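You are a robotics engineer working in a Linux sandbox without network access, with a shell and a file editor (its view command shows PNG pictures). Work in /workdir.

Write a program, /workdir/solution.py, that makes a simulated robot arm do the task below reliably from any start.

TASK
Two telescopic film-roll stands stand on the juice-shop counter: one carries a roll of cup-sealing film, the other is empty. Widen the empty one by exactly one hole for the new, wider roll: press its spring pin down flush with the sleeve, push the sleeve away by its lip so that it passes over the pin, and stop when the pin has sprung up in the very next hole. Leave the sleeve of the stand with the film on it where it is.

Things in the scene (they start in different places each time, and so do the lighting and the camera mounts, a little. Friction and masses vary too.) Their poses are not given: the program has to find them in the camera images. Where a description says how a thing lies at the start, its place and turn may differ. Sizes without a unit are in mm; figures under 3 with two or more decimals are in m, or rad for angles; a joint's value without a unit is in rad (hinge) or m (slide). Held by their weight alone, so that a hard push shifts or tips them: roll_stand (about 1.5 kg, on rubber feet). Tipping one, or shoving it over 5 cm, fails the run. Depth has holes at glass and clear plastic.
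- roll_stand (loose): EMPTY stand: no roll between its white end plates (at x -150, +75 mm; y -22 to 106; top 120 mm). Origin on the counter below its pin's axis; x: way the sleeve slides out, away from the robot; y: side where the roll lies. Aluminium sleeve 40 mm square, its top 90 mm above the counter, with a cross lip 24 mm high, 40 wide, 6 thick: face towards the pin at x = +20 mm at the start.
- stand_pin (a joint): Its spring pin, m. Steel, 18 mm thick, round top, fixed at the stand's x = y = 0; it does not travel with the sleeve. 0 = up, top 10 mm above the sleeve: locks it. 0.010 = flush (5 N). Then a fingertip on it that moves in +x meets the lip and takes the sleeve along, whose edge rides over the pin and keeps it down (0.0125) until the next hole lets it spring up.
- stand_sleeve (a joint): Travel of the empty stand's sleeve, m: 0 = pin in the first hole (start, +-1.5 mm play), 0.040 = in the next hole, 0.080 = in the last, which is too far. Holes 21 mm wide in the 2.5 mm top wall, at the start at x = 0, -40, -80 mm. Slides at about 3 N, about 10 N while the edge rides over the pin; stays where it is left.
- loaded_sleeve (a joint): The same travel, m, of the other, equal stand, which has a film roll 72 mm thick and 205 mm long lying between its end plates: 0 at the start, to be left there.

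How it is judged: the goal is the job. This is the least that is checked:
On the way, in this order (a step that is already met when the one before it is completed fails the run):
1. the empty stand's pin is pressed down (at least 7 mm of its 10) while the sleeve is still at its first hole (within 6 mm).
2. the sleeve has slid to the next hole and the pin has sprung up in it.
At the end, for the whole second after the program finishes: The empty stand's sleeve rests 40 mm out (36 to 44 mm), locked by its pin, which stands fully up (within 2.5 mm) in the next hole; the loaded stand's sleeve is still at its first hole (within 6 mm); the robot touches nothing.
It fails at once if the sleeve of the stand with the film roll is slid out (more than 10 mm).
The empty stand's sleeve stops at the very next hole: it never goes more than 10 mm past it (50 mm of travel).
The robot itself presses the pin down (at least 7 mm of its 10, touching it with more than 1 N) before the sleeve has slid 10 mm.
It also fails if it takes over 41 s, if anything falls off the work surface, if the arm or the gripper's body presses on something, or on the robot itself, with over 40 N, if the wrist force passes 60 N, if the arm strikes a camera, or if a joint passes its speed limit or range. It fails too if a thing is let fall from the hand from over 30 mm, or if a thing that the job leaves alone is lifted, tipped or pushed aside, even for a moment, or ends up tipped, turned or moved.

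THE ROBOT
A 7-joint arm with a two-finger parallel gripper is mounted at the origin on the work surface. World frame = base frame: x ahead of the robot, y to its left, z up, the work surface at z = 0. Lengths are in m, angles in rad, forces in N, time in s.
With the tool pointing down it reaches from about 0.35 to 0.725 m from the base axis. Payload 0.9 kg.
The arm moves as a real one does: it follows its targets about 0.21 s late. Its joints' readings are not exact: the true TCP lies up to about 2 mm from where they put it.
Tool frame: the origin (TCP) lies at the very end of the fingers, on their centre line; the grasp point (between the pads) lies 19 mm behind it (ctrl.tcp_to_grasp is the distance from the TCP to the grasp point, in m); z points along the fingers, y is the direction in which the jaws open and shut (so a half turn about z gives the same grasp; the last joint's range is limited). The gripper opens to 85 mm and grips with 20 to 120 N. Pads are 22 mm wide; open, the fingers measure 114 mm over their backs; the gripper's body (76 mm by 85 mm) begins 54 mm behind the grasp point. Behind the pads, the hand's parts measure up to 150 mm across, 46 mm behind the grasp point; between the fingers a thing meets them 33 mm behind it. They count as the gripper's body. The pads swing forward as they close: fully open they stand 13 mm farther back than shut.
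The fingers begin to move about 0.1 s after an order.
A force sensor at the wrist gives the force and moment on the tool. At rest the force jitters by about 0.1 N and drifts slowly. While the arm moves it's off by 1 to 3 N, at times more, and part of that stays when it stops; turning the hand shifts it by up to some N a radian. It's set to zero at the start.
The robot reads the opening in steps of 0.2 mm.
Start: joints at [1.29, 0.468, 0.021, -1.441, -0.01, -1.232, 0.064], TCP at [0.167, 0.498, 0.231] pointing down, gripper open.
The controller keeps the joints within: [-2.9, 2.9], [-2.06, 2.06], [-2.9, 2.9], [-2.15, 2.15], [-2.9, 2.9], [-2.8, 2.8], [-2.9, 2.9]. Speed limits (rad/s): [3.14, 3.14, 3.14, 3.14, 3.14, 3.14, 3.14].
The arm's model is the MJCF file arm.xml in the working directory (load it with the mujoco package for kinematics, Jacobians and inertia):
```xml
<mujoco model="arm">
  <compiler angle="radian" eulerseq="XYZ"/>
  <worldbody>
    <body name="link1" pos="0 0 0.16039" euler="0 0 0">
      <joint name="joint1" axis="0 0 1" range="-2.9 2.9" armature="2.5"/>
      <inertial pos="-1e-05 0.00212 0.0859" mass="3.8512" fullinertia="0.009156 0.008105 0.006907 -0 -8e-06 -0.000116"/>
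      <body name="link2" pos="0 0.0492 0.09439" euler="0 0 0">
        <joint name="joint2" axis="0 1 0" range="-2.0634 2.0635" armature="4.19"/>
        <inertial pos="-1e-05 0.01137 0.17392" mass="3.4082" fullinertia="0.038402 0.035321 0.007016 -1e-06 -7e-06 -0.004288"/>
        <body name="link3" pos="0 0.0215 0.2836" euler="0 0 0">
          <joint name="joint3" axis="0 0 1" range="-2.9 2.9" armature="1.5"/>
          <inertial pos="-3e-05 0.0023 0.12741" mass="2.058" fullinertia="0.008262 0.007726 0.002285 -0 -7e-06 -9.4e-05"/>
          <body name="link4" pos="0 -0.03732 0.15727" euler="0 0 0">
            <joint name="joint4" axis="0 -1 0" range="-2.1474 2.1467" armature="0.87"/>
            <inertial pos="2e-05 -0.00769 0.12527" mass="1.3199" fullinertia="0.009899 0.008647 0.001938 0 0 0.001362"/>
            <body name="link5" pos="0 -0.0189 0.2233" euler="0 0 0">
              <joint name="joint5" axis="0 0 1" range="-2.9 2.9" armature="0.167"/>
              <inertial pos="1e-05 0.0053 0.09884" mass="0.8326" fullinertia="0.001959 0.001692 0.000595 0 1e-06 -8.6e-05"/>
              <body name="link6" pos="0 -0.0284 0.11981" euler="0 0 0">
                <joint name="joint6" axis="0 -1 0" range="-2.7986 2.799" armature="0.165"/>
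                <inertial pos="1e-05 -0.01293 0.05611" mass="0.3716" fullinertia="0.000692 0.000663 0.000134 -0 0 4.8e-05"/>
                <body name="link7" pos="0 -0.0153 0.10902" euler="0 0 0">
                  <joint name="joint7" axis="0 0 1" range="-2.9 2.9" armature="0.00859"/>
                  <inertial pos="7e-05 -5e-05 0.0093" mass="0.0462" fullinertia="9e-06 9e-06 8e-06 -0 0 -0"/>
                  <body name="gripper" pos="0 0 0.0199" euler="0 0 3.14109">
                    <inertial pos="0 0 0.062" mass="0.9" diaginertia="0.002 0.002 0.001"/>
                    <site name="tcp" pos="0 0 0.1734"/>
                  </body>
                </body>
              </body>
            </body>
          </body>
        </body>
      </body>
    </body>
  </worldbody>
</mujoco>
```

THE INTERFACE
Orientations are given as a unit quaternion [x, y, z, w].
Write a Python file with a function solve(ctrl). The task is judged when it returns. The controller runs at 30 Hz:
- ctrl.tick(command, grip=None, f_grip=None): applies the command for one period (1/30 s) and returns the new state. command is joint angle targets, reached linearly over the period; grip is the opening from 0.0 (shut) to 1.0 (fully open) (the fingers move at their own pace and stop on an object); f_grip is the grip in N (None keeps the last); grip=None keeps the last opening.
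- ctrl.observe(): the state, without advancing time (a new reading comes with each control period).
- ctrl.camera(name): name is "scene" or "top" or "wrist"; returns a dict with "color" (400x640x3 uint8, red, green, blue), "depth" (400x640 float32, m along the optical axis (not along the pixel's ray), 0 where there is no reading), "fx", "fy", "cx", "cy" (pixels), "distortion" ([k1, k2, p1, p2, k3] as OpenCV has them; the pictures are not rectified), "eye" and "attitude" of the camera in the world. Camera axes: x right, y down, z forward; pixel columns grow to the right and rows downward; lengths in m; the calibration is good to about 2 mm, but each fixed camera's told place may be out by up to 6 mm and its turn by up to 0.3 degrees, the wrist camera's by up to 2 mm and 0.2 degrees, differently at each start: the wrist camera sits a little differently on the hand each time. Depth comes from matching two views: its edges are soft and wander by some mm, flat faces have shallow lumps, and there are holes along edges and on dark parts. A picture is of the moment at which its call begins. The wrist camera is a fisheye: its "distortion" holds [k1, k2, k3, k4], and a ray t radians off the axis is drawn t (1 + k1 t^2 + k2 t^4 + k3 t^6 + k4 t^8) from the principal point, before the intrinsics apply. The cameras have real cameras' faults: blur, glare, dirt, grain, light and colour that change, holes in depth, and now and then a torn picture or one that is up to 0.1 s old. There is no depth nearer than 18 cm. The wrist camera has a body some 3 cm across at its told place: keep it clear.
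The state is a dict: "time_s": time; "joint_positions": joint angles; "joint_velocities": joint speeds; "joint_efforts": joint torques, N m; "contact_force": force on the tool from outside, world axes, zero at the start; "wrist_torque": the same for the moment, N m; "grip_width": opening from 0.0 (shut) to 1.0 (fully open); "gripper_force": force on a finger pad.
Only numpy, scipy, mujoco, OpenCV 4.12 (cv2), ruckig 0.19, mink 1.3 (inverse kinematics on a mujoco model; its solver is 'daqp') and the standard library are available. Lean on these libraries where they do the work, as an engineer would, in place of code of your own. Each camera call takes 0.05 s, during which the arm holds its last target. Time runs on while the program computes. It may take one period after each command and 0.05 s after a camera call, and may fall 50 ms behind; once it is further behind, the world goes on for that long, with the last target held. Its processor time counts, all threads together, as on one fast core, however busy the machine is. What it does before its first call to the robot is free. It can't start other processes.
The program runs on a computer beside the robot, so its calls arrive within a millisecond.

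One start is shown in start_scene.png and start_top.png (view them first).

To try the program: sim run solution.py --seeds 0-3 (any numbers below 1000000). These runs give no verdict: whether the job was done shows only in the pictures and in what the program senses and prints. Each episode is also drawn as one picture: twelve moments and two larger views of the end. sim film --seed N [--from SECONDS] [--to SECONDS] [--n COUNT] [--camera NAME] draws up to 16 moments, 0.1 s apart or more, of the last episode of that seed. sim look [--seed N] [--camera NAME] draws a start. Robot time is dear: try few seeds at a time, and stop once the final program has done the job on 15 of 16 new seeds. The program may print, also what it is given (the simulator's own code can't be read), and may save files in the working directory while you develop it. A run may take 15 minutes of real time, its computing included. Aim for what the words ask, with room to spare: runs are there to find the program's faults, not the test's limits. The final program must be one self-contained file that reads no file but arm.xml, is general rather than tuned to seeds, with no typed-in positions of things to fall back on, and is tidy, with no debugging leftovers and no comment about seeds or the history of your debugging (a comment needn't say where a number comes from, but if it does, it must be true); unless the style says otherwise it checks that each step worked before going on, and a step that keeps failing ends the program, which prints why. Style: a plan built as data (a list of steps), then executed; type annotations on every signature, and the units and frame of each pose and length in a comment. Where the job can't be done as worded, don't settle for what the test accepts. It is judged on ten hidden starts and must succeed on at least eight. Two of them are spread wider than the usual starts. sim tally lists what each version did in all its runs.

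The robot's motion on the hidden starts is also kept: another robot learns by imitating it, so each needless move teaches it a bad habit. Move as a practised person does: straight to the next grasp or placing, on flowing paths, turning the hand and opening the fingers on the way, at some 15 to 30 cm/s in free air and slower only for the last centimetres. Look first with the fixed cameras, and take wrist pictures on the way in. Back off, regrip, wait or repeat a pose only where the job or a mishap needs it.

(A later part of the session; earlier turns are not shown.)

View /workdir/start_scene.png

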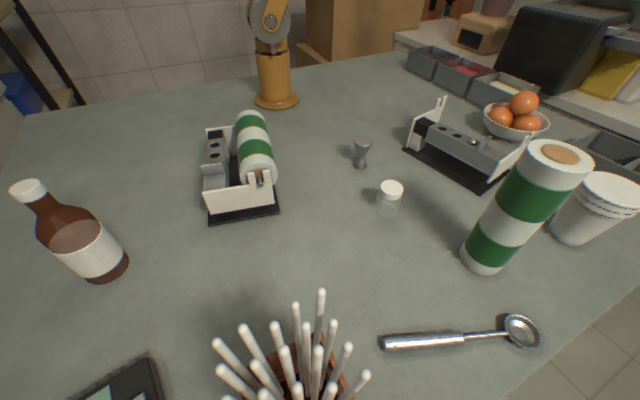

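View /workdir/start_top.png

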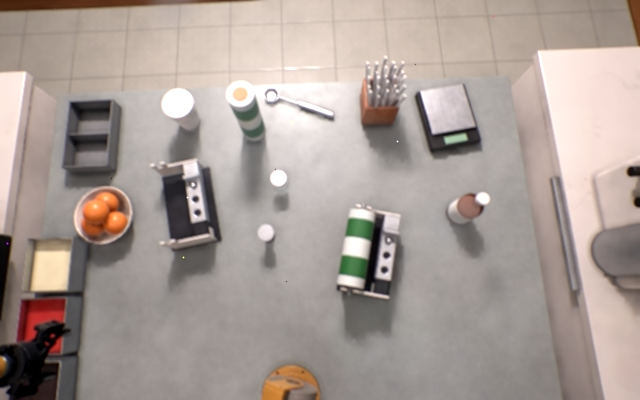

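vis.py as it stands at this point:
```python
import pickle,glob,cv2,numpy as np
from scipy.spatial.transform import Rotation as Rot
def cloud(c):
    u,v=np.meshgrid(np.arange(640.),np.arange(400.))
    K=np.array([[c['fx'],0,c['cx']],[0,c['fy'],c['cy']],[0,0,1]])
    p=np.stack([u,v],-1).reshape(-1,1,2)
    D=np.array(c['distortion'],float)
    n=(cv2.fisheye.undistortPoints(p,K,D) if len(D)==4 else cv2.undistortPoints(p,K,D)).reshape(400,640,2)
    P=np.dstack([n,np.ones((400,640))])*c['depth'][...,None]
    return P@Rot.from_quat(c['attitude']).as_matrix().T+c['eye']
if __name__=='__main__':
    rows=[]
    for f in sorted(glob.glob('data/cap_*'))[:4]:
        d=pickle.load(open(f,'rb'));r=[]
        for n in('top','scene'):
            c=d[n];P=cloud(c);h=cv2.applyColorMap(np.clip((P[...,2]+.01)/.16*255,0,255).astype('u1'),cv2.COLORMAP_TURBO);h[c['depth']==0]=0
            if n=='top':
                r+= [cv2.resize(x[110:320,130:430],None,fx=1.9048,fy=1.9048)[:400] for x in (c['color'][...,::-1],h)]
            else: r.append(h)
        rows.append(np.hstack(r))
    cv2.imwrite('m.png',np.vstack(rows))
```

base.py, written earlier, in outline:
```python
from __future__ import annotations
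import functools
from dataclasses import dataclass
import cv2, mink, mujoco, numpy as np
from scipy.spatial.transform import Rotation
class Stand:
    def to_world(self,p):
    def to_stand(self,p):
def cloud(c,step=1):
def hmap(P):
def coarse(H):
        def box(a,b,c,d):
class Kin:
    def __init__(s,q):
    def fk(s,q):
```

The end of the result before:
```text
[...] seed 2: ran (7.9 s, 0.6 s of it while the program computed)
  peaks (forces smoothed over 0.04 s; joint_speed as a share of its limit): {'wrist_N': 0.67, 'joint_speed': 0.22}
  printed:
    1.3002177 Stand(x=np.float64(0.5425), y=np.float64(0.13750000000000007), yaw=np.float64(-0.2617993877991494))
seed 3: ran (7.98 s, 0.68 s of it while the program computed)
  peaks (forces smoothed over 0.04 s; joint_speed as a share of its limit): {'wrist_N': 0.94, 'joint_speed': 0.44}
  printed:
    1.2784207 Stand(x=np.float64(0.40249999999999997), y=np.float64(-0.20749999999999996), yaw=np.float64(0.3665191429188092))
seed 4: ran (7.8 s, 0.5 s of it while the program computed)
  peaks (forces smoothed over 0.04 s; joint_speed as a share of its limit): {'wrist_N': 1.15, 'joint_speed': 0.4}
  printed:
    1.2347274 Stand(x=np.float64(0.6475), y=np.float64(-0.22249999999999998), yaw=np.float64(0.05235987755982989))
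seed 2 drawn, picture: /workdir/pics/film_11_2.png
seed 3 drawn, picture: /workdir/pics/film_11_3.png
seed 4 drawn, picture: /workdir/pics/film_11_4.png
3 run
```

```bash
cd /workdir; cat > v3.py <<'E'
from vis import *
np.set_printoptions(precision=4,suppress=True,linewidth=200)
rows=[]
for f in sorted(glob.glob('data/ex1_*')):
    d=pickle.load(open(f,'rb'));r=[];r2=[]
    for k in (1,4,6):
        s,c=d['pics'][k];P=cloud(c);h=cv2.applyColorMap(np.clip((P[...,2]-.06)/.07*255,0,255).astype('u1'),cv2.COLORMAP_TURBO);h[c['depth']==0]=0
        r.append(cv2.resize(c['color'][60:340,170:450,::-1],None,fx=2,fy=2));r2.append(cv2.resize(h[60:340,170:450],None,fx=2,fy=2))
    rows+=[np.hstack(r),np.hstack(r2)]
cv2.imwrite('m.png',np.vstack(rows[:4]))
print(d['log'][::5])
E
python v3.py
```

View /workdir/m.png

View /workdir/pics/film_11_3.png

```text
[[ 0.5833  0.1665  0.4979  0.2309  1.248   0.1665  0.4979  0.2309  1.2481  0.1635 -0.0496  0.0788  1.0001]
 [ 0.75    0.1677  0.496   0.2309  1.2449  0.1668  0.4977  0.2311  1.2482 -0.0456  0.2576  0.0158  0.8567]
 [ 0.9167  0.1737  0.487   0.2306  1.23    0.1688  0.4967  0.2312  1.2437  0.5893  0.7854 -0.0555  0.5754]
 [ 1.0833  0.1868  0.4674  0.2301  1.1975  0.1721  0.4888  0.2301  1.2342  0.0023  1.2012  1.1989  0.2684]
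 [ 1.25    0.2082  0.4354  0.2291  1.1444  0.185   0.4699  0.23    1.2028  0.1662  0.6922 -0.2524  0.0018]
 [ 1.4167  0.238   0.3908  0.2278  1.0703  0.2058  0.44    0.2294  1.1528  1.3778  0.07   -0.3092  0.    ]
 [ 1.5833  0.2755  0.3346  0.2262  0.9771  0.2347  0.3983  0.2283  1.0835 -0.109  -0.4269 -0.4597  0.    ]
 [ 1.75    0.3192  0.2692  0.2243  0.8685  0.2715  0.3451  0.227   0.9951  1.1195 -0.8694 -0.7403  0.    ]
 [ 1.9167  0.3671  0.1974  0.2222  0.7493  0.3145  0.2825  0.2252  0.8904  2.0147 -0.1499  0.4286  0.    ]
 [ 2.0833  0.417   0.1227  0.22    0.6253  0.3612  0.2131  0.2238  0.7736  0.2189  0.3109  1.6987  0.    ]
 [ 2.25    0.4664  0.0487  0.2179  0.5025  0.41    0.1391  0.2223  0.6476 -0.825  -1.0266  0.2985  0.    ]
 [ 2.4167  0.5129 -0.0209  0.2159  0.3869  0.4586  0.0655  0.2207  0.5221 -0.0646  0.0036 -1.0966  0.    ]
 [ 2.5833  0.5543 -0.083   0.2141  0.284   0.5046 -0.0036  0.219   0.405  -0.0354 -0.6087 -0.0343  0.    ]
 [ 2.8     0.5889 -0.1347  0.2126  0.1981  0.5572 -0.0846  0.2169  0.2742 -0.9758 -1.0049 -0.2014  0.    ]
 [ 2.9667  0.6154 -0.1744  0.2114  0.1322  0.5841 -0.1278  0.2155  0.2059 -0.6494  4.2899  0.0727  0.    ]
 [ 3.1833  0.6334 -0.2013  0.2106  0.0875  0.613  -0.1724  0.2139  0.1339  1.3422  0.6042  0.9096  0.    ]
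 [ 3.4     0.6434 -0.2163  0.2102  0.0626  0.6322 -0.2018  0.213   0.0863  1.2052  0.8334  0.3992  0.    ]
 [ 3.5667  0.6471 -0.2219  0.21    0.0533  0.6403 -0.214   0.2125  0.0666  0.7747  0.598   0.5086  0.    ]
 [ 3.7833  0.6475 -0.2225  0.21    0.0524  0.6459 -0.2206  0.2113  0.0561  0.1092  1.0621  0.1279  0.    ]
 [ 3.95    0.6475 -0.2225  0.21    0.0524  0.6472 -0.2216  0.2104  0.0548 -0.1219  0.9568 -0.0793  0.    ]
 [ 4.1167  0.6475 -0.2225  0.21    0.0524  0.6474 -0.2223  0.2102  0.0531  0.0242  0.9594 -0.083   0.    ]
 [ 4.3333  0.6475 -0.2225  0.2099  0.0524  0.6475 -0.2225  0.2101  0.0524  0.1155  1.0052  0.0224  0.    ]
 [ 4.5     0.6475 -0.2225  0.2028  0.0524  0.6474 -0.2225  0.2099  0.0521  0.0839  0.9411  0.0509  0.    ]
 [ 4.6667  0.6475 -0.2225  0.1828  0.0524  0.6484 -0.2233  0.2039  0.0508  0.5713  1.3773  0.2262  0.    ]
 [ 4.8333  0.6475 -0.2225  0.1646  0.0524  0.6475 -0.2235  0.1857  0.0503  0.8557  1.2639  1.3133  0.    ]
 [ 5.      0.6475 -0.2225  0.16    0.0524  0.647  -0.2234  0.1689  0.0504  0.0486  1.2728 -0.2272  0.    ]
 [ 5.1667  0.6475 -0.2225  0.16    0.0524  0.647  -0.2235  0.1622  0.0504  0.2262  1.1053 -0.2904  0.    ]
 [ 5.3333  0.6475 -0.2225  0.16    0.0524  0.6471 -0.2235  0.1609  0.0504  0.1959  0.7274  0.1827  0.    ]
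 [ 5.55    0.6475 -0.2225  0.1589  0.0524  0.6474 -0.2228  0.1603  0.0519  0.1071  0.9486  0.1301  0.    ]
 [ 5.7167  0.6475 -0.2225  0.1481  0.0524  0.6476 -0.2228  0.1583  0.0521  0.2489  0.5592  1.0762  0.    ]
 [ 5.8833  0.6475 -0.2225  0.134   0.0524  0.6476 -0.2228  0.149   0.052  -0.5648  0.3931  0.0999  0.    ]
 [ 6.05    0.6475 -0.2225  0.13    0.0524  0.6473 -0.2226  0.1368  0.0522  0.4889  1.0275 -0.5503  0.    ]
 [ 6.2167  0.6475 -0.2225  0.13    0.0524  0.6473 -0.2225  0.1315  0.0524  0.3444  1.0531  0.0176  0.    ]
 [ 6.3833  0.6475 -0.2225  0.13    0.0524  0.6475 -0.2225  0.1306  0.0524  0.2027  0.6762  0.2027  0.    ]]
```

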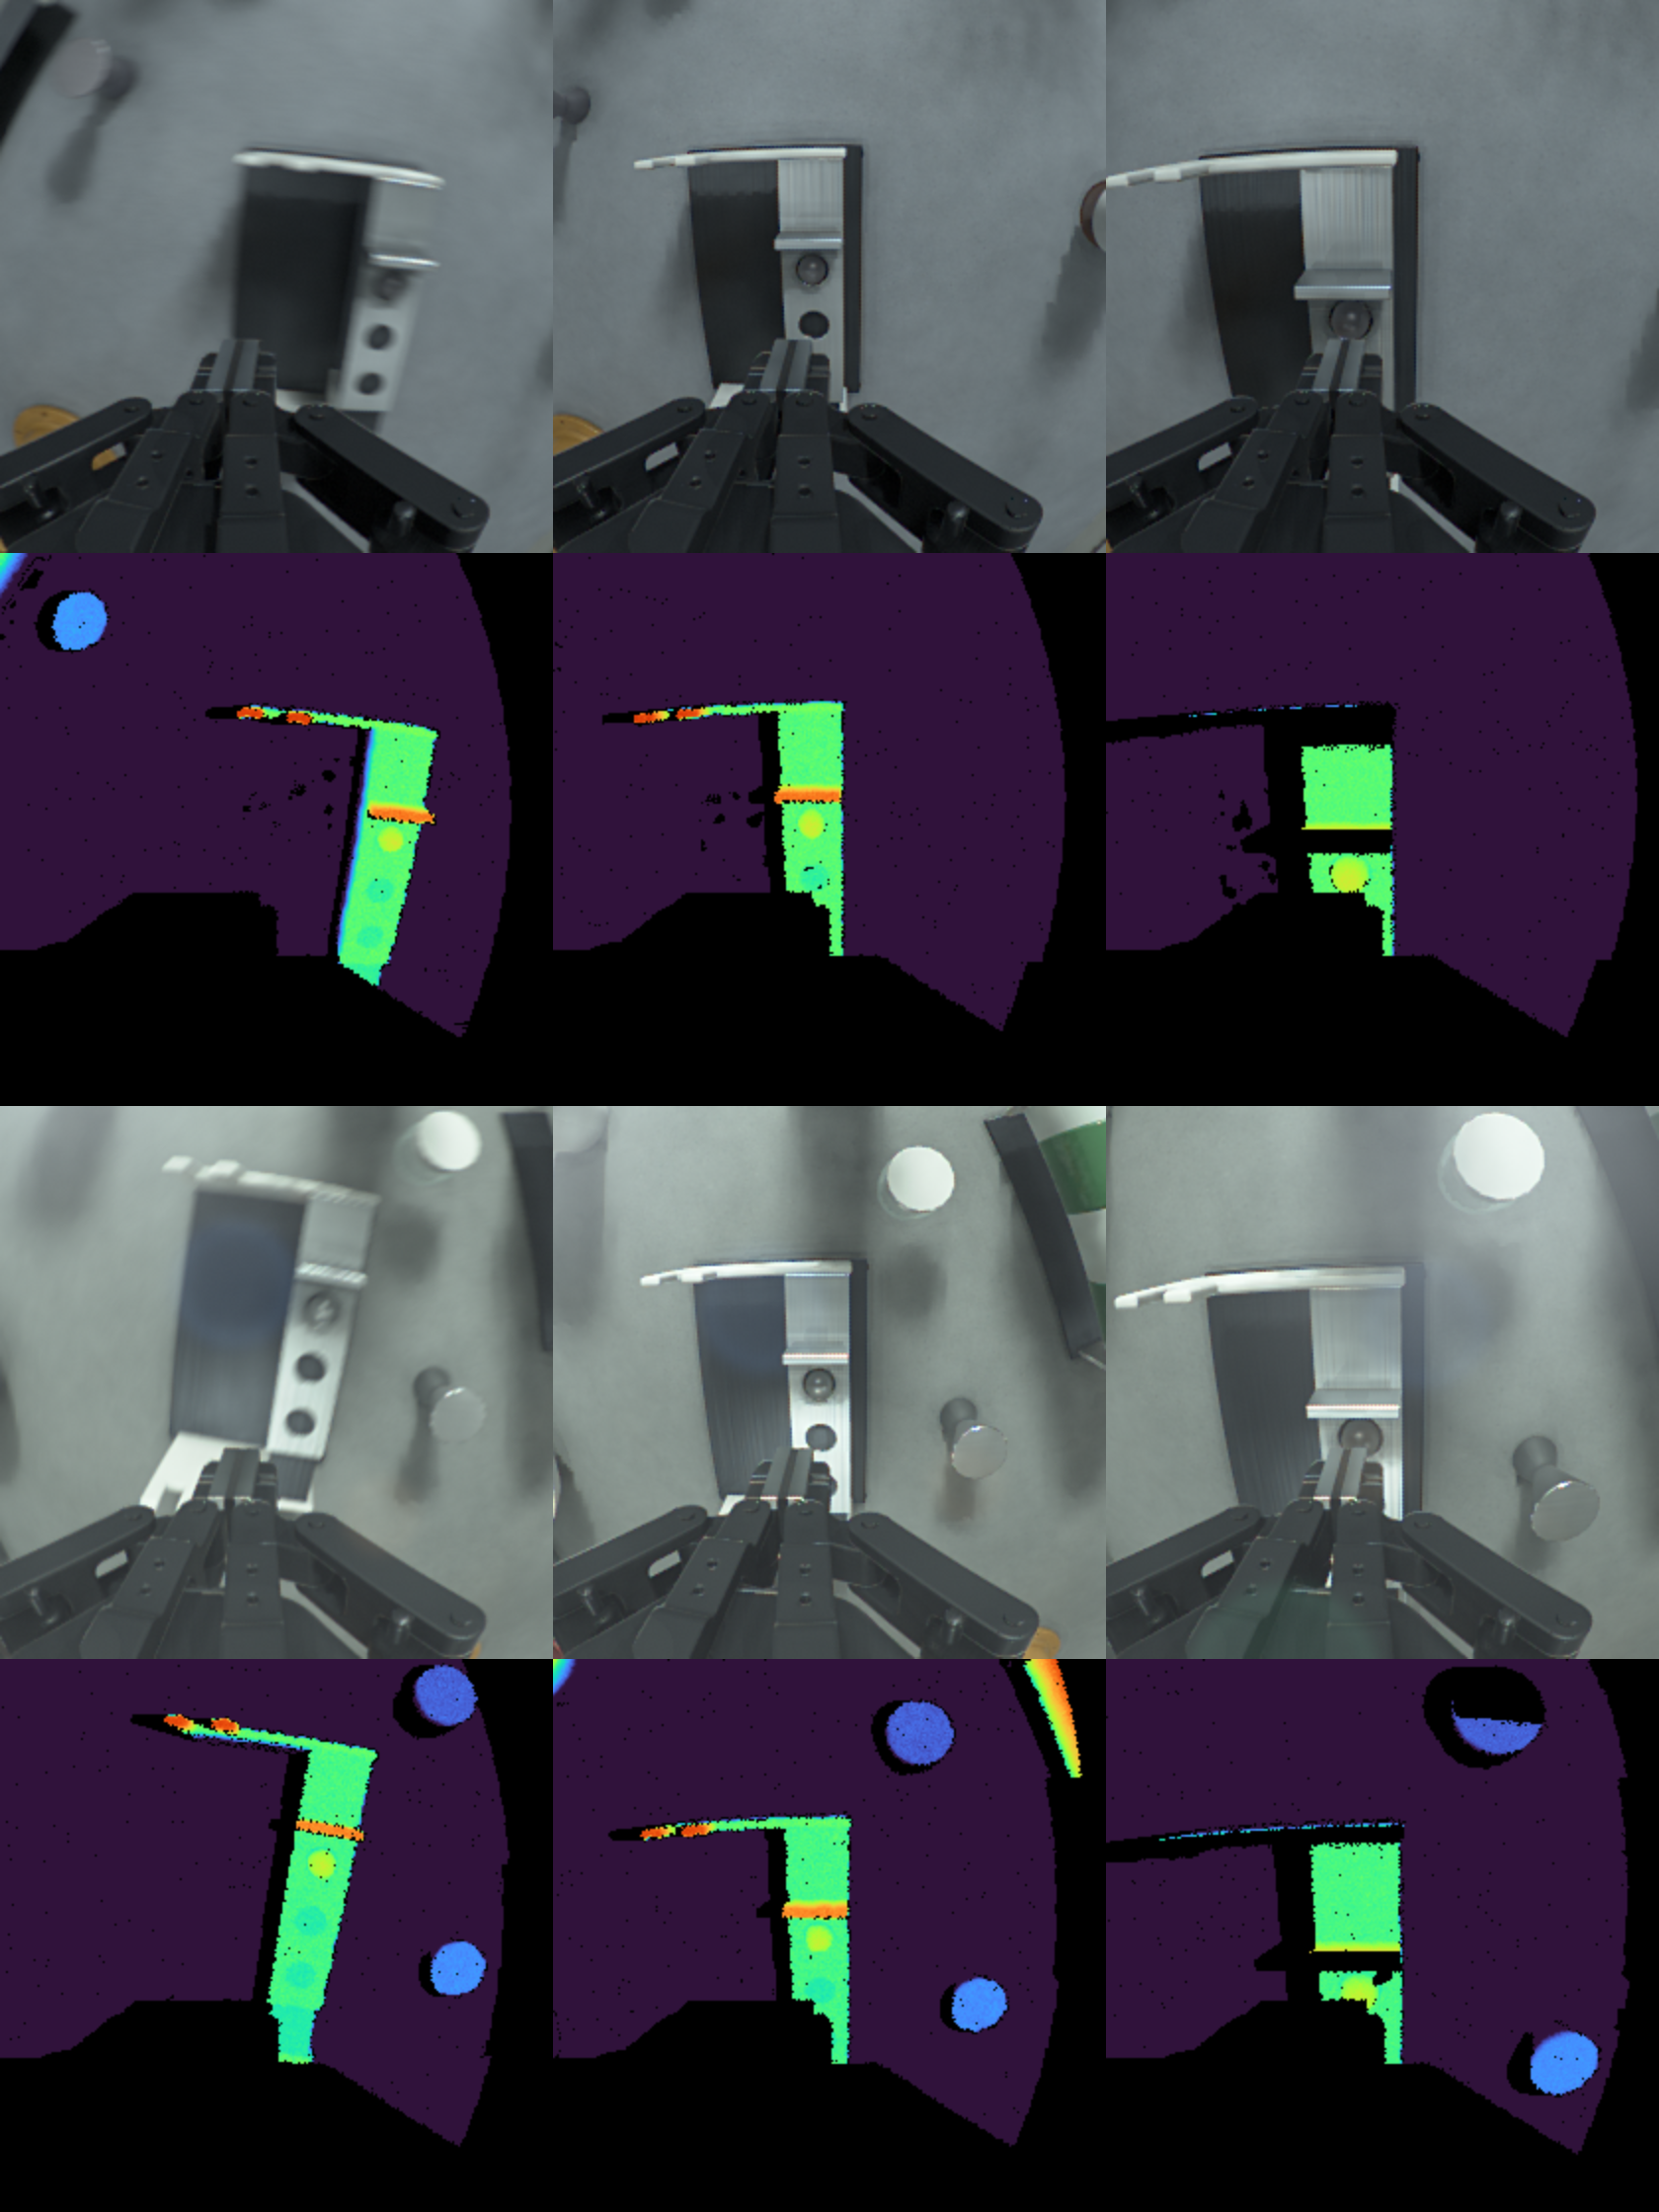

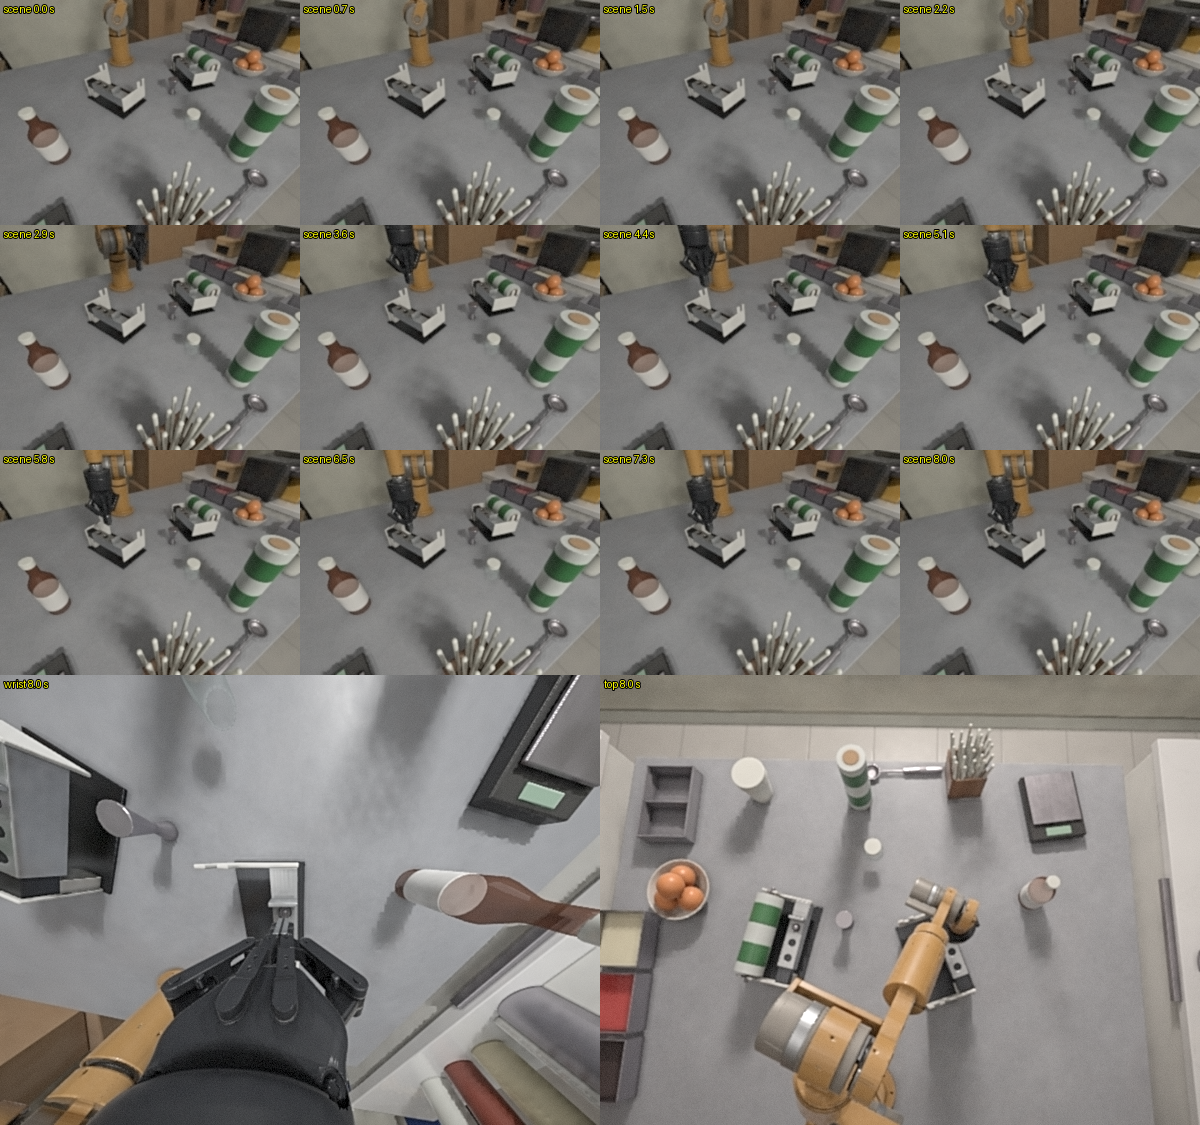

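```bash
cd /workdir; cat > fine.py <<'E'
from base import *
def fine(c,st):
    P=st.to_stand(cloud(c));P=P[(np.abs(P[:,1])<.04)&(P[:,0]>-.11)&(P[:,0]<.1)&(P[:,2]>.075)&(P[:,2]<.13)]
    z0=np.median(P[:,2]);h=P[:,2]-z0
    lip=P[(h>.019)&(h<.028)&(np.abs(P[:,1])<.03)];lx=np.median(lip[:,0])
    T=P[(np.abs(h)<.004)&(P[:,0]<lx+.04)];b=np.floor(T[:,0]/.005);m=[]
    for k in np.unique(b):
        y=T[b==k,1];a,e=y.min(),y.max()
        if .036<e-a<.045:m.append(((k+.5)*.005,(a+e)/2,e-a))
    m=np.array(m);sl,y0=np.polyfit(m[:,0],m[:,1],1)
    k=(h>.004)&(h<.013)&(P[:,0]<lx-.009)&(np.abs(P[:,1]-y0-sl*P[:,0])<.012)
    pin=P[k]
    return np.r_[1000*np.r_[z0,np.median(lip[:,2])-z0,lx,y0,np.median(m[:,2]),pin[:,:2].mean(0),np.percentile(h[k],90),lx-pin[:,0].mean()],np.degrees(sl),len(m),len(pin),len(lip)]
if __name__=='__main__':
    import glob,pickle
    np.set_printoptions(precision=1,suppress=True,linewidth=200)
    print('z0 liph lipx y0 w pinx piny pinh gap yaw')
    for f in sorted(glob.glob('data/ex1_*')):
        d=pickle.load(open(f,'rb'));print(f)
        for s,c in d['pics'][:6]:
            try:print(fine(c,Stand(*d['st'])),np.abs(s['joint_velocities']).max().round(2))
            except Exception as e:print(e)
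E
python fine.py
```

```text
z0 liph lipx y0 w pinx piny pinh gap yaw
data/ex1_0.402_-0.207.pkl
[ 89.2  24.2  22.2   4.8  39.1   0.6   6.3   9.6  21.5   0.1  34.   89.  116. ] 1.15
[ 89.3  23.5  22.1   4.9  39.1  -0.3   5.8   9.8  22.4  -0.1  33.  115.  149. ] 0.65
[ 89.4  23.6  21.9   5.   38.2  -0.    4.9   9.6  21.9  -0.1  34.  125.  173. ] 0.34
[ 89.5  23.4  21.8   4.9  37.9  -0.6   4.6   9.5  22.4   0.   23.  127.  174. ] 0.14
[ 89.5  23.7  21.8   5.   38.4  -0.8   4.6   9.8  22.6  -0.1  23.  129.  161. ] 0.01
[ 89.7  23.4  22.    5.1  38.8   0.1   4.4   9.6  21.9  -0.1  18.  190.  285. ] 0.01
data/ex1_0.542_0.138.pkl
[ 88.1  23.5  14.1  -0.4  39.6  -8.8   0.8  10.2  22.9   0.2  32.  126.  145. ] 0.53
[ 88.   23.6  15.1   0.1  38.7  -8.2  -0.   10.   23.3   0.3  32.  141.  148. ] 0.33
[ 88.   23.4  15.4   0.5  38.5  -7.9   0.1   9.6  23.3   0.5  26.  131.  168. ] 0.18
[ 88.1  23.4  15.6   0.5  38.3  -7.4  -0.1  10.   23.    0.6  23.  121.  166. ] 0.08
[ 88.1  23.2  15.5   0.6  38.7  -6.7  -0.    9.9  22.2   0.1  22.  130.  177. ] 0.0
[ 88.3  23.2  15.3   0.6  39.4  -6.7  -0.1   9.4  22.    0.2  15.  178.  277. ] 0.01
data/ex1_0.647_-0.222.pkl
too many indices for array: array is 1-dimensional, but 2 were indexed
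[ 86.6  23.8  26.9   0.7  39.5   4.8   1.4   9.6  22.1  -0.5  33.  125.  134. ] 0.88
[ 86.7  23.8  27.2   0.4  38.3   5.2   0.1  10.2  22.   -0.6  32.  128.  173. ] 0.68
[ 86.8  23.6  27.5   0.5  38.5   5.3   0.    9.9  22.1  -0.6  24.  129.  162. ] 0.33
[ 86.8  23.6  27.9   0.3  38.5   5.4  -0.1   9.8  22.5  -0.4  24.  122.  185. ] 0.0
[ 87.   23.5  27.4   0.5  38.9   5.8  -0.1   9.2  21.6  -0.5  19.  188.  284. ] 0.02
numpy/_core/fromnumeric.py:3860: RuntimeWarning: Mean of empty slice.
  return _methods._mean(a, axis=axis, dtype=dtype,
numpy/_core/_methods.py:144: RuntimeWarning: invalid value encountered in scalar divide
  ret = ret.dtype.type(ret / rcount)
```

```bash
cd /workdir; (sed '/^if __name__/,$d' base.py; sed '/^if __name__/,$d;1d' fine.py) > ex2.py; cat >> ex2.py <<'E'
import pickle,os
def solve(ctrl):
    top=ctrl.camera('top');sc,st=coarse(hmap(cloud(top)));print(sc,st)
    s=ctrl.observe();K=Kin(s['joint_positions']);p=K.fk(s['joint_positions']);log=[];pics=[];F0=np.zeros(3)
    def tick(ph):
        s=ctrl.tick(K.ik(p),grip=0.);R=Rotation.from_euler('z',st.yaw).as_matrix()
        F=(s['contact_force']-F0)@R
        log.append((ph,s['time_s'],*1000*st.to_stand(p[:3]),*1000*st.to_stand(K.fk(s['joint_positions'])[:3]),*F));return F
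    def go(g,T,ph=0):
        nonlocal p
        n=int(T*30);a=p.copy()
        for i in range(1,n+1):
            u=i/n;p=a+(g-a)*(10*u**3-15*u**4+6*u**5);tick(ph)
    go(np.array([st.x,st.y,.18,st.yaw]),3.);go(p,.3)
    r=fine(ctrl.camera('wrist'),st);print(r.round(1));z0=r[0]/1000
    o=st.to_world([r[2]/1000-.023,r[3]/1000,0]);st=Stand(o[0],o[1],st.yaw+np.radians(r[9]))
    go(np.r_[st.to_world([.002,0,z0+.018]),st.yaw],1.);go(p,.3)
    F0=ctrl.observe()['contact_force'].copy()
    while p[2]>z0-.008:
        p[2]-=.008/30
        if tick(1)[2]>9:break
    go(p,.6,2)
    d=np.array([np.cos(st.yaw),np.sin(st.yaw),0,0])
    while st.to_stand(p[:3])[0]<.055:
        p=p+d*.012/30;F=tick(3)
        if np.linalg.norm(F)>35 or(F[0]<-22):break
    go(p,.5,4)
    go(p+[0,0,.02,0]-d*.004,.6,5)
    go(np.r_[st.to_world([.005,0,z0+.09]),st.yaw],1.);go(p,.3)
    pics.append(ctrl.camera('wrist'))
    pickle.dump(dict(st=(st.x,st.y,st.yaw),z0=z0,log=np.array(log),pics=pics),open(f'data/ex2_{st.x:.2f}_{st.y:.2f}.pkl','wb'))
E
sim run ex2.py --seeds 2; python -c "
import pickle,glob,numpy as np
np.set_printoptions(precision=1,suppress=True,linewidth=200,threshold=100000)
d=pickle.load(open(glob.glob('data/ex2*')[0],'rb'));L=d['log'];print(d['z0']);print(L[L[:,0]>0][::2])"
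```

```text
seed 2: ran (16.62 s, 0.6 s of it while the program computed)
  peaks (forces smoothed over 0.04 s; joint_speed as a share of its limit): {'wrist_N': 32.17, 'joint_speed': 0.22}
  printed:
    1.3002177 Stand(x=np.float64(0.5425), y=np.float64(0.13750000000000007), yaw=np.float64(-0.2617993877991494))
    [ 8.82e+01  2.33e+01  1.55e+01  7.00e-01  3.85e+01 -7.30e+00  1.00e-01
      9.60e+00  2.29e+01  2.00e-01  1.70e+01  1.51e+02  1.29e+02]
seed 2 drawn, picture: /workdir/pics/film_12_2.png
1 run
0.08819738396885701
[[  1.    5.3   2.    0.  105.9   2.2   0.  106.8   0.1  -0.1   0.1]
 [  1.    5.4   2.    0.  105.4   2.2   0.  106.6  -0.1   0.1   0.2]
 [  1.    5.5   2.    0.  104.9   2.2   0.  106.3  -0.   -0.1   0.3]
 [  1.    5.5   2.    0.  104.3   2.1  -0.  105.9  -0.3  -0.    0.3]
 [  1.    5.6   2.    0.  103.8   2.1  -0.1 105.4  -0.1   0.2   0.3]
 [  1.    5.7   2.    0.  103.3   2.1  -0.1 104.9   0.2  -0.2  -0. ]
 [  1.    5.7   2.    0.  102.7   2.   -0.1 104.3   0.3  -0.2   0.3]
 [  1.    5.8   2.    0.  102.2   2.   -0.1 103.8   0.2  -0.1   0.2]
 [  1.    5.9   2.    0.  101.7   2.   -0.1 103.2   0.1  -0.5   0.3]
 [  1.    5.9   2.    0.  101.1   2.   -0.1 102.7  -0.   -0.4   0. ]
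 [  1.    6.    2.    0.  100.6   2.   -0.1 102.2   0.1  -0.1   0.2]
 [  1.    6.1   2.    0.  100.1   2.   -0.1 101.6  -0.2  -0.    0.4]
 [  1.    6.1   2.    0.   99.5   2.   -0.1 101.1   0.1  -0.1   0.1]
 [  1.    6.2   2.    0.   99.    2.   -0.1 100.6   0.2   0.2   0.1]
 [  1.    6.3   2.    0.   98.5   2.   -0.1 100.    0.4  -0.4   0.2]
 [  1.    6.3   2.    0.   97.9   2.   -0.1  99.5   0.1  -0.1   1.6]
 [  1.    6.4   2.    0.   97.4   2.1  -0.   99.2  -0.5  -0.6   2.2]
 [  1.    6.5   2.    0.   96.9   2.1  -0.1  98.8  -0.4  -0.2   2.6]
 [  1.    6.5   2.    0.   96.3   2.1  -0.   98.2  -0.   -0.5   2.5]
 [  1.    6.6   2.    0.   95.8   2.1  -0.   97.6  -0.6  -0.8   2.6]
 [  1.    6.7   2.    0.   95.3   2.1  -0.   97.   -0.7  -0.6   2.6]
 [  1.    6.7   2.    0.   94.7   2.1  -0.   96.5  -0.2  -0.2   2.8]
 [  1.    6.8   2.    0.   94.2   2.1  -0.   95.9  -0.1  -0.1   3.1]
 [  1.    6.9   2.    0.   93.7   2.1  -0.   95.4  -0.4  -0.3   3.6]
 [  1.    6.9   2.    0.   93.1   2.1  -0.1  94.8  -0.5  -0.4   3.7]
 [  1.    7.    2.    0.   92.6   2.1  -0.1  94.3  -0.4  -0.3   3.6]
 [  1.    7.1   2.    0.   92.1   2.1  -0.1  93.8  -0.7  -0.4   3.8]
 [  1.    7.1   2.    0.   91.5   2.1  -0.1  93.2  -0.4  -0.4   3.9]
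 [  1.    7.2   2.    0.   91.    2.1  -0.1  92.7  -0.6  -0.5   4.1]
 [  1.    7.3   2.    0.   90.5   2.1  -0.   92.2  -0.7  -0.6   4.5]
 [  1.    7.3   2.    0.   89.9   2.1  -0.1  91.6  -0.9  -0.4   4.2]
 [  1.    7.4   2.    0.   89.4   2.1  -0.1  91.1  -0.8  -0.4   4.3]
 [  1.    7.5   2.    0.   88.9   2.1  -0.   90.6  -0.7  -0.4   4.6]
 [  1.    7.5   2.    0.   88.3   2.1  -0.1  90.   -0.7  -0.5   4.8]
 [  1.    7.6   2.    0.   87.8   2.1  -0.1  89.5  -0.7  -0.5   5. ]
 [  1.    7.7   2.    0.   87.3   2.1  -0.1  89.   -0.7  -0.4   5. ]
 [  1.    7.7   2.    0.   86.7   2.1  -0.1  88.4  -0.9  -0.5   4.8]
 [  1.    7.8   2.    0.   86.2   2.1  -0.1  88.   -1.6  -0.7   8.1]
 [  2.    7.9   2.    0.   85.9   2.2  -0.   87.9  -2.7  -0.8  10.3]
 [  2.    7.9   2.    0.   85.9   2.2  -0.   87.7  -3.3  -1.3  12.5]
 [  2.    8.    2.    0.   85.9   2.3  -0.   87.7  -3.6  -1.5  13.8]
 [  2.    8.1   2.    0.   85.9   2.3  -0.   87.7  -4.   -1.5  14.5]
 [  2.    8.1   2.    0.   85.9   2.3  -0.   87.7  -4.1  -1.7  14.8]
 [  2.    8.2   2.    0.   85.9   2.3  -0.   87.6  -4.1  -1.7  15.1]
 [  2.    8.3   2.    0.   85.9   2.3  -0.   87.6  -4.2  -1.6  15.1]
 [  2.    8.3   2.    0.   85.9   2.3  -0.   87.6  -4.3  -1.8  15.1]
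 [  2.    8.4   2.    0.   85.9   2.3  -0.   87.6  -4.2  -1.7  15.2]
 [  3.    8.5   2.4  -0.   85.9   2.3  -0.   87.6  -4.2  -1.7  15.3]
 [  3.    8.5   3.2  -0.   85.9   2.3   0.   87.6  -4.3  -1.7  15.3]
 [  3.    8.6   4.   -0.   85.9   2.3  -0.1  87.5  -4.5  -1.3  17.6]
 [  3.    8.7   4.8  -0.   85.9   2.3  -0.1  87.4  -4.8  -0.9  20.7]
 [  3.    8.7   5.6  -0.   85.9   2.5  -0.   87.3  -6.7  -2.4  22. ]
 [  3.    8.8   6.4  -0.   85.9   2.6  -0.   87.3  -7.9  -3.   23.2]
 [  3.    8.9   7.2  -0.   85.9   3.    0.1  87.3  -7.6  -3.8  23.2]
 [  3.    8.9   8.   -0.   85.9   3.6   0.1  87.3  -7.5  -4.   23.2]
 [  3.    9.    8.8  -0.   85.9   4.3   0.1  87.3  -7.7  -4.1  23.2]
 [  3.    9.1   9.6  -0.   85.9   5.1   0.1  87.3  -7.7  -4.2  23.3]
 [  3.    9.1  10.4  -0.   85.9   5.9   0.2  87.3  -7.7  -4.3  22.9]
 [  3.    9.2  11.2  -0.   85.9   6.7   0.2  87.3  -7.5  -3.8  22.7]
 [  3.    9.3  12.   -0.   85.9   7.5   0.1  87.3  -7.5  -4.1  22.8]
 [  3.    9.3  12.8  -0.   85.9   8.4   0.2  87.3  -7.1  -4.1  22.9]
 [  3.    9.4  13.6  -0.   85.9   9.3   0.1  87.3  -6.7  -3.9  22.3]
 [  3.    9.5  14.4  -0.   85.9  10.5   0.2  87.3  -5.2  -4.   20.7]
 [  3.    9.5  15.2  -0.   85.9  11.6   0.2  87.3  -4.5  -4.2  20. ]
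 [  3.    9.6  16.   -0.   85.9  12.7   0.2  87.3  -3.7  -4.5  19.3]
 [  3.    9.7  16.8  -0.   85.9  13.7   0.2  87.3  -3.5  -3.8  19.4]
 [  3.    9.7  17.6  -0.   85.9  14.6   0.2  87.3  -3.4  -4.2  19.1]
 [  3.    9.8  18.4  -0.   85.9  15.4   0.2  87.3  -3.5  -4.1  19.1]
 [  3.    9.9  19.2  -0.   85.9  16.2   0.2  87.3  -3.7  -3.9  18.9]
 [  3.    9.9  20.   -0.   85.9  17.    0.2  87.3  -3.6  -4.3  18.8]
 [  3.   10.   20.8  -0.   85.9  17.8   0.2  87.3  -3.8  -3.9  19.3]
 [  3.   10.1  21.6  -0.   85.9  18.6   0.2  87.3  -3.7  -4.1  19.4]
 [  3.   10.1  22.4  -0.   85.9  19.4   0.2  87.3  -3.5  -4.2  18.9]
 [  3.   10.2  23.2  -0.   85.9  20.2   0.2  87.3  -3.7  -4.3  18.9]
 [  3.   10.3  24.   -0.   85.9  21.    0.2  87.3  -3.4  -4.2  18.9]
 [  3.   10.3  24.8  -0.   85.9  21.8   0.2  87.3  -3.4  -4.   18.7]
 [  3.   10.4  25.6  -0.   85.9  22.6   0.2  87.3  -3.8  -4.   18.7]
 [  3.   10.5  26.4  -0.   85.9  23.4   0.2  87.3  -3.8  -3.9  18.7]
 [  3.   10.5  27.2  -0.   85.9  24.2   0.2  87.3  -3.7  -3.7  18.5]
 [  3.   10.6  28.   -0.   85.9  25.    0.2  87.3  -3.7  -3.9  18.7]
 [  3.   10.7  28.8  -0.   85.9  25.8   0.2  87.3  -3.4  -3.7  18.4]
 [  3.   10.7  29.6  -0.   85.9  26.6   0.2  87.3  -3.6  -3.8  18.6]
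 [  3.   10.8  30.4  -0.   85.9  27.4   0.2  87.3  -3.7  -4.   18.8]
 [  3.   10.9  31.2  -0.   85.9  28.2   0.2  87.3  -3.6  -4.1  18.7]
 [  3.   10.9  32.   -0.   85.9  29.    0.2  87.3  -3.6  -4.   18.7]
 [  3.   11.   32.8  -0.   85.9  29.8   0.2  87.3  -3.4  -3.9  18.5]
 [  3.   11.1  33.6  -0.   85.9  30.7   0.2  87.3  -3.5  -4.2  18.5]
 [  3.   11.1  34.4  -0.   85.9  31.6   0.2  87.3  -3.1  -3.9  18.1]
 [  3.   11.2  35.2  -0.   85.9  32.5   0.2  87.3  -2.4  -3.6  17.8]
 [  3.   11.3  36.   -0.   85.9  33.5   0.2  87.3  -1.9  -3.7  17. ]
 [  3.   11.3  36.8  -0.   85.9  34.6   0.2  87.3  -1.6  -4.1  16.3]
 [  3.   11.4  37.6  -0.   85.9  35.6   0.2  87.3  -0.3  -4.1  16.1]
 [  3.   11.5  38.4  -0.   85.9  36.4   0.4  86.8   0.3  -0.9  12.6]
 [  3.   11.5  39.2  -0.   85.9  37.2   0.5  86.8   0.9  -3.1  10.9]
 [  3.   11.6  40.   -0.   85.9  37.4   0.5  86.8  -3.   -1.5  15.2]
 [  3.   11.7  40.8  -0.   85.9  37.4   0.5  86.8  -4.9  -1.6  16.8]
 [  3.   11.7  41.6  -0.   85.9  37.5   0.5  86.8  -6.7  -1.5  18.4]
 [  3.   11.8  42.4  -0.   85.9  37.5   0.5  86.7  -9.   -1.8  20.2]
 [  3.   11.9  43.2  -0.   85.9  37.6   0.5  86.7 -10.8  -1.9  21.7]
 [  3.   11.9  44.   -0.   85.9  37.6   0.5  86.7 -12.7  -2.2  23.5]
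 [  3.   12.   44.8  -0.   85.9  37.9   0.5  86.7 -13.8  -2.   24.4]
 [  3.   12.1  45.6  -0.   85.9  37.9   0.5  86.7 -16.   -2.6  25.9]
 [  3.   12.1  46.4  -0.   85.9  37.9   0.5  86.6 -17.9  -2.8  27.2]
 [  3.   12.2  47.2  -0.   85.9  38.9   0.8  86.7 -14.4  -2.2  24.3]
 [  3.   12.3  48.   -0.   85.9  40.2   1.1  86.7 -14.4  -2.1  24.6]
 [  3.   12.3  48.8  -0.   85.9  41.1   1.2  86.7 -14.9  -1.4  24.7]
 [  3.   12.4  49.6  -0.   85.9  41.8   1.4  86.7 -15.4  -1.1  24.9]
 [  3.   12.5  50.4  -0.   85.9  42.6   1.5  86.7 -15.2  -1.5  24.5]
 [  3.   12.5  51.2  -0.   85.9  43.4   1.6  86.7 -15.1  -1.1  23.9]
 [  3.   12.6  52.   -0.   85.9  44.2   1.7  86.7 -15.3  -1.1  24. ]
 [  3.   12.7  52.8  -0.   85.9  45.    1.8  86.7 -15.1  -0.7  24.2]
 [  3.   12.7  53.6  -0.   85.9  45.8   1.9  86.7 -14.7  -0.5  24.1]
 [  3.   12.8  54.4  -0.   85.9  46.6   1.9  86.7 -15.1   0.   24. ]
 [  3.   12.9  55.2  -0.   85.9  47.4   2.   86.7 -15.3  -0.3  24.4]
 [  4.   12.9  55.2  -0.   85.9  48.2   2.1  86.7 -13.1  -0.6  23.1]
 [  4.   13.   55.2  -0.   85.9  48.8   2.1  86.7 -14.9  -0.5  23.9]
 [  4.   13.1  55.2  -0.   85.9  49.2   2.2  86.7 -15.   -0.5  24. ]
 [  4.   13.1  55.2  -0.   85.9  49.4   2.2  86.7 -15.1  -0.7  24.2]
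 [  4.   13.2  55.2  -0.   85.9  49.5   2.2  86.7 -15.2  -0.9  24.3]
 [  4.   13.3  55.2  -0.   85.9  49.6   2.2  86.7 -15.2  -0.9  24.3]
 [  4.   13.3  55.2  -0.   85.9  49.6   2.2  86.7 -15.3  -1.1  24.4]
 [  5.   13.4  55.2  -0.   86.   49.6   2.2  86.7 -15.3  -1.2  24.6]
 [  5.   13.5  55.1  -0.   86.6  49.6   2.2  86.7 -15.1  -1.5  24.3]
 [  5.   13.5  54.7  -0.   88.6  49.6   2.2  86.7 -14.7  -1.3  23.5]
 [  5.   13.6  54.   -0.   91.9  49.6   2.2  86.7 -13.4  -1.   21.4]
 [  5.   13.7  53.2  -0.   95.9  49.6   2.2  86.8 -10.1   0.   16.5]
 [  5.   13.7  52.4  -0.  100.   49.9   2.2  86.9  -2.    0.    3.7]
 [  5.   13.8  51.7  -0.  103.2  50.    2.   87.8   0.3  -0.2  -0.4]
 [  5.   13.9  51.3  -0.  105.2  49.5   1.4  91.   -0.2  -0.4  -0.9]
 [  5.   13.9  51.2  -0.  105.9  49.8   1.3  95.4   0.4   0.3   0.3]]
```

View /workdir/pics/film_12_2.png

```bash
cd /workdir; python -c "
from fine import *
import pickle,glob
np.set_printoptions(precision=1,suppress=True,linewidth=200,threshold=100000)
d=pickle.load(open(glob.glob('data/ex2*')[0],'rb'));c=d['pics'][0];print(fine(c,Stand(*d['st'])))
P=cloud(c)
cv2.imwrite('m.png',cv2.resize(c['color'][60:340,170:450,::-1],None,fx=3,fy=3))"; sim film --seed 2 --from 7.5 --to 13 --n 12 --camera wrist
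```

View /workdir/m.png

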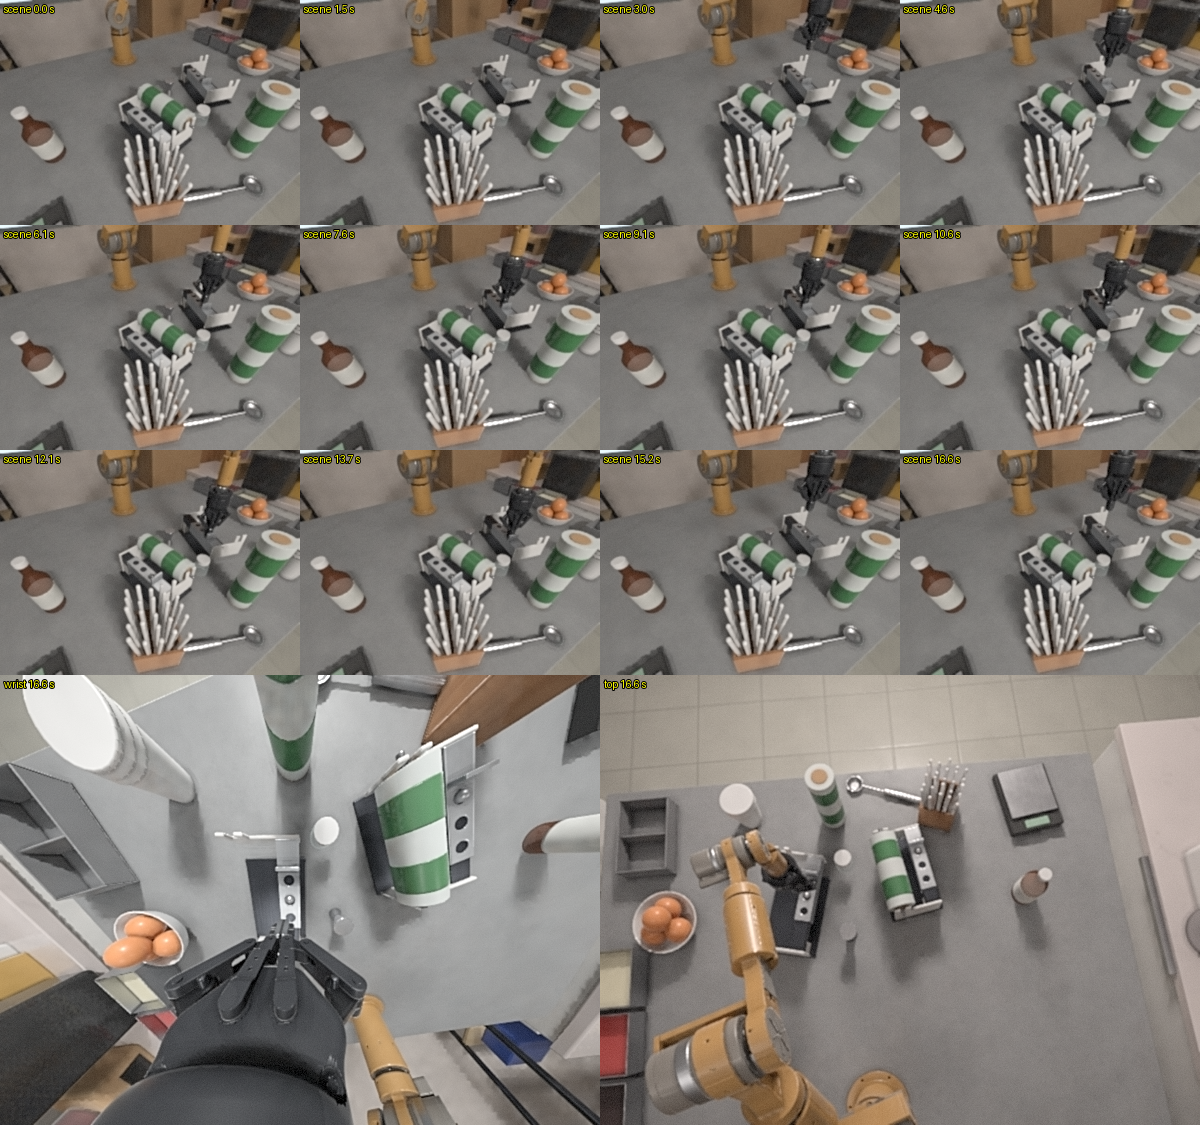

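```text
[ 87.9  23.7  71.9   0.9  39.   11.5   0.4   9.9  60.3   1.   25.  159.  212. ]
picture: /workdir/pics/part_0_2.png
```

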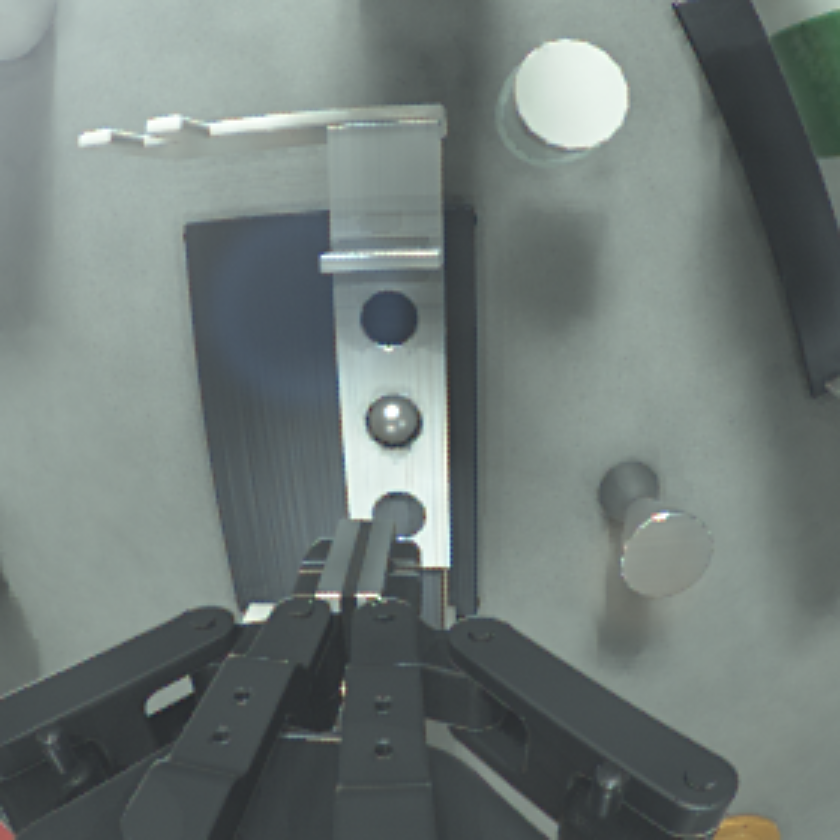

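View /workdir/pics/part_0_2.png

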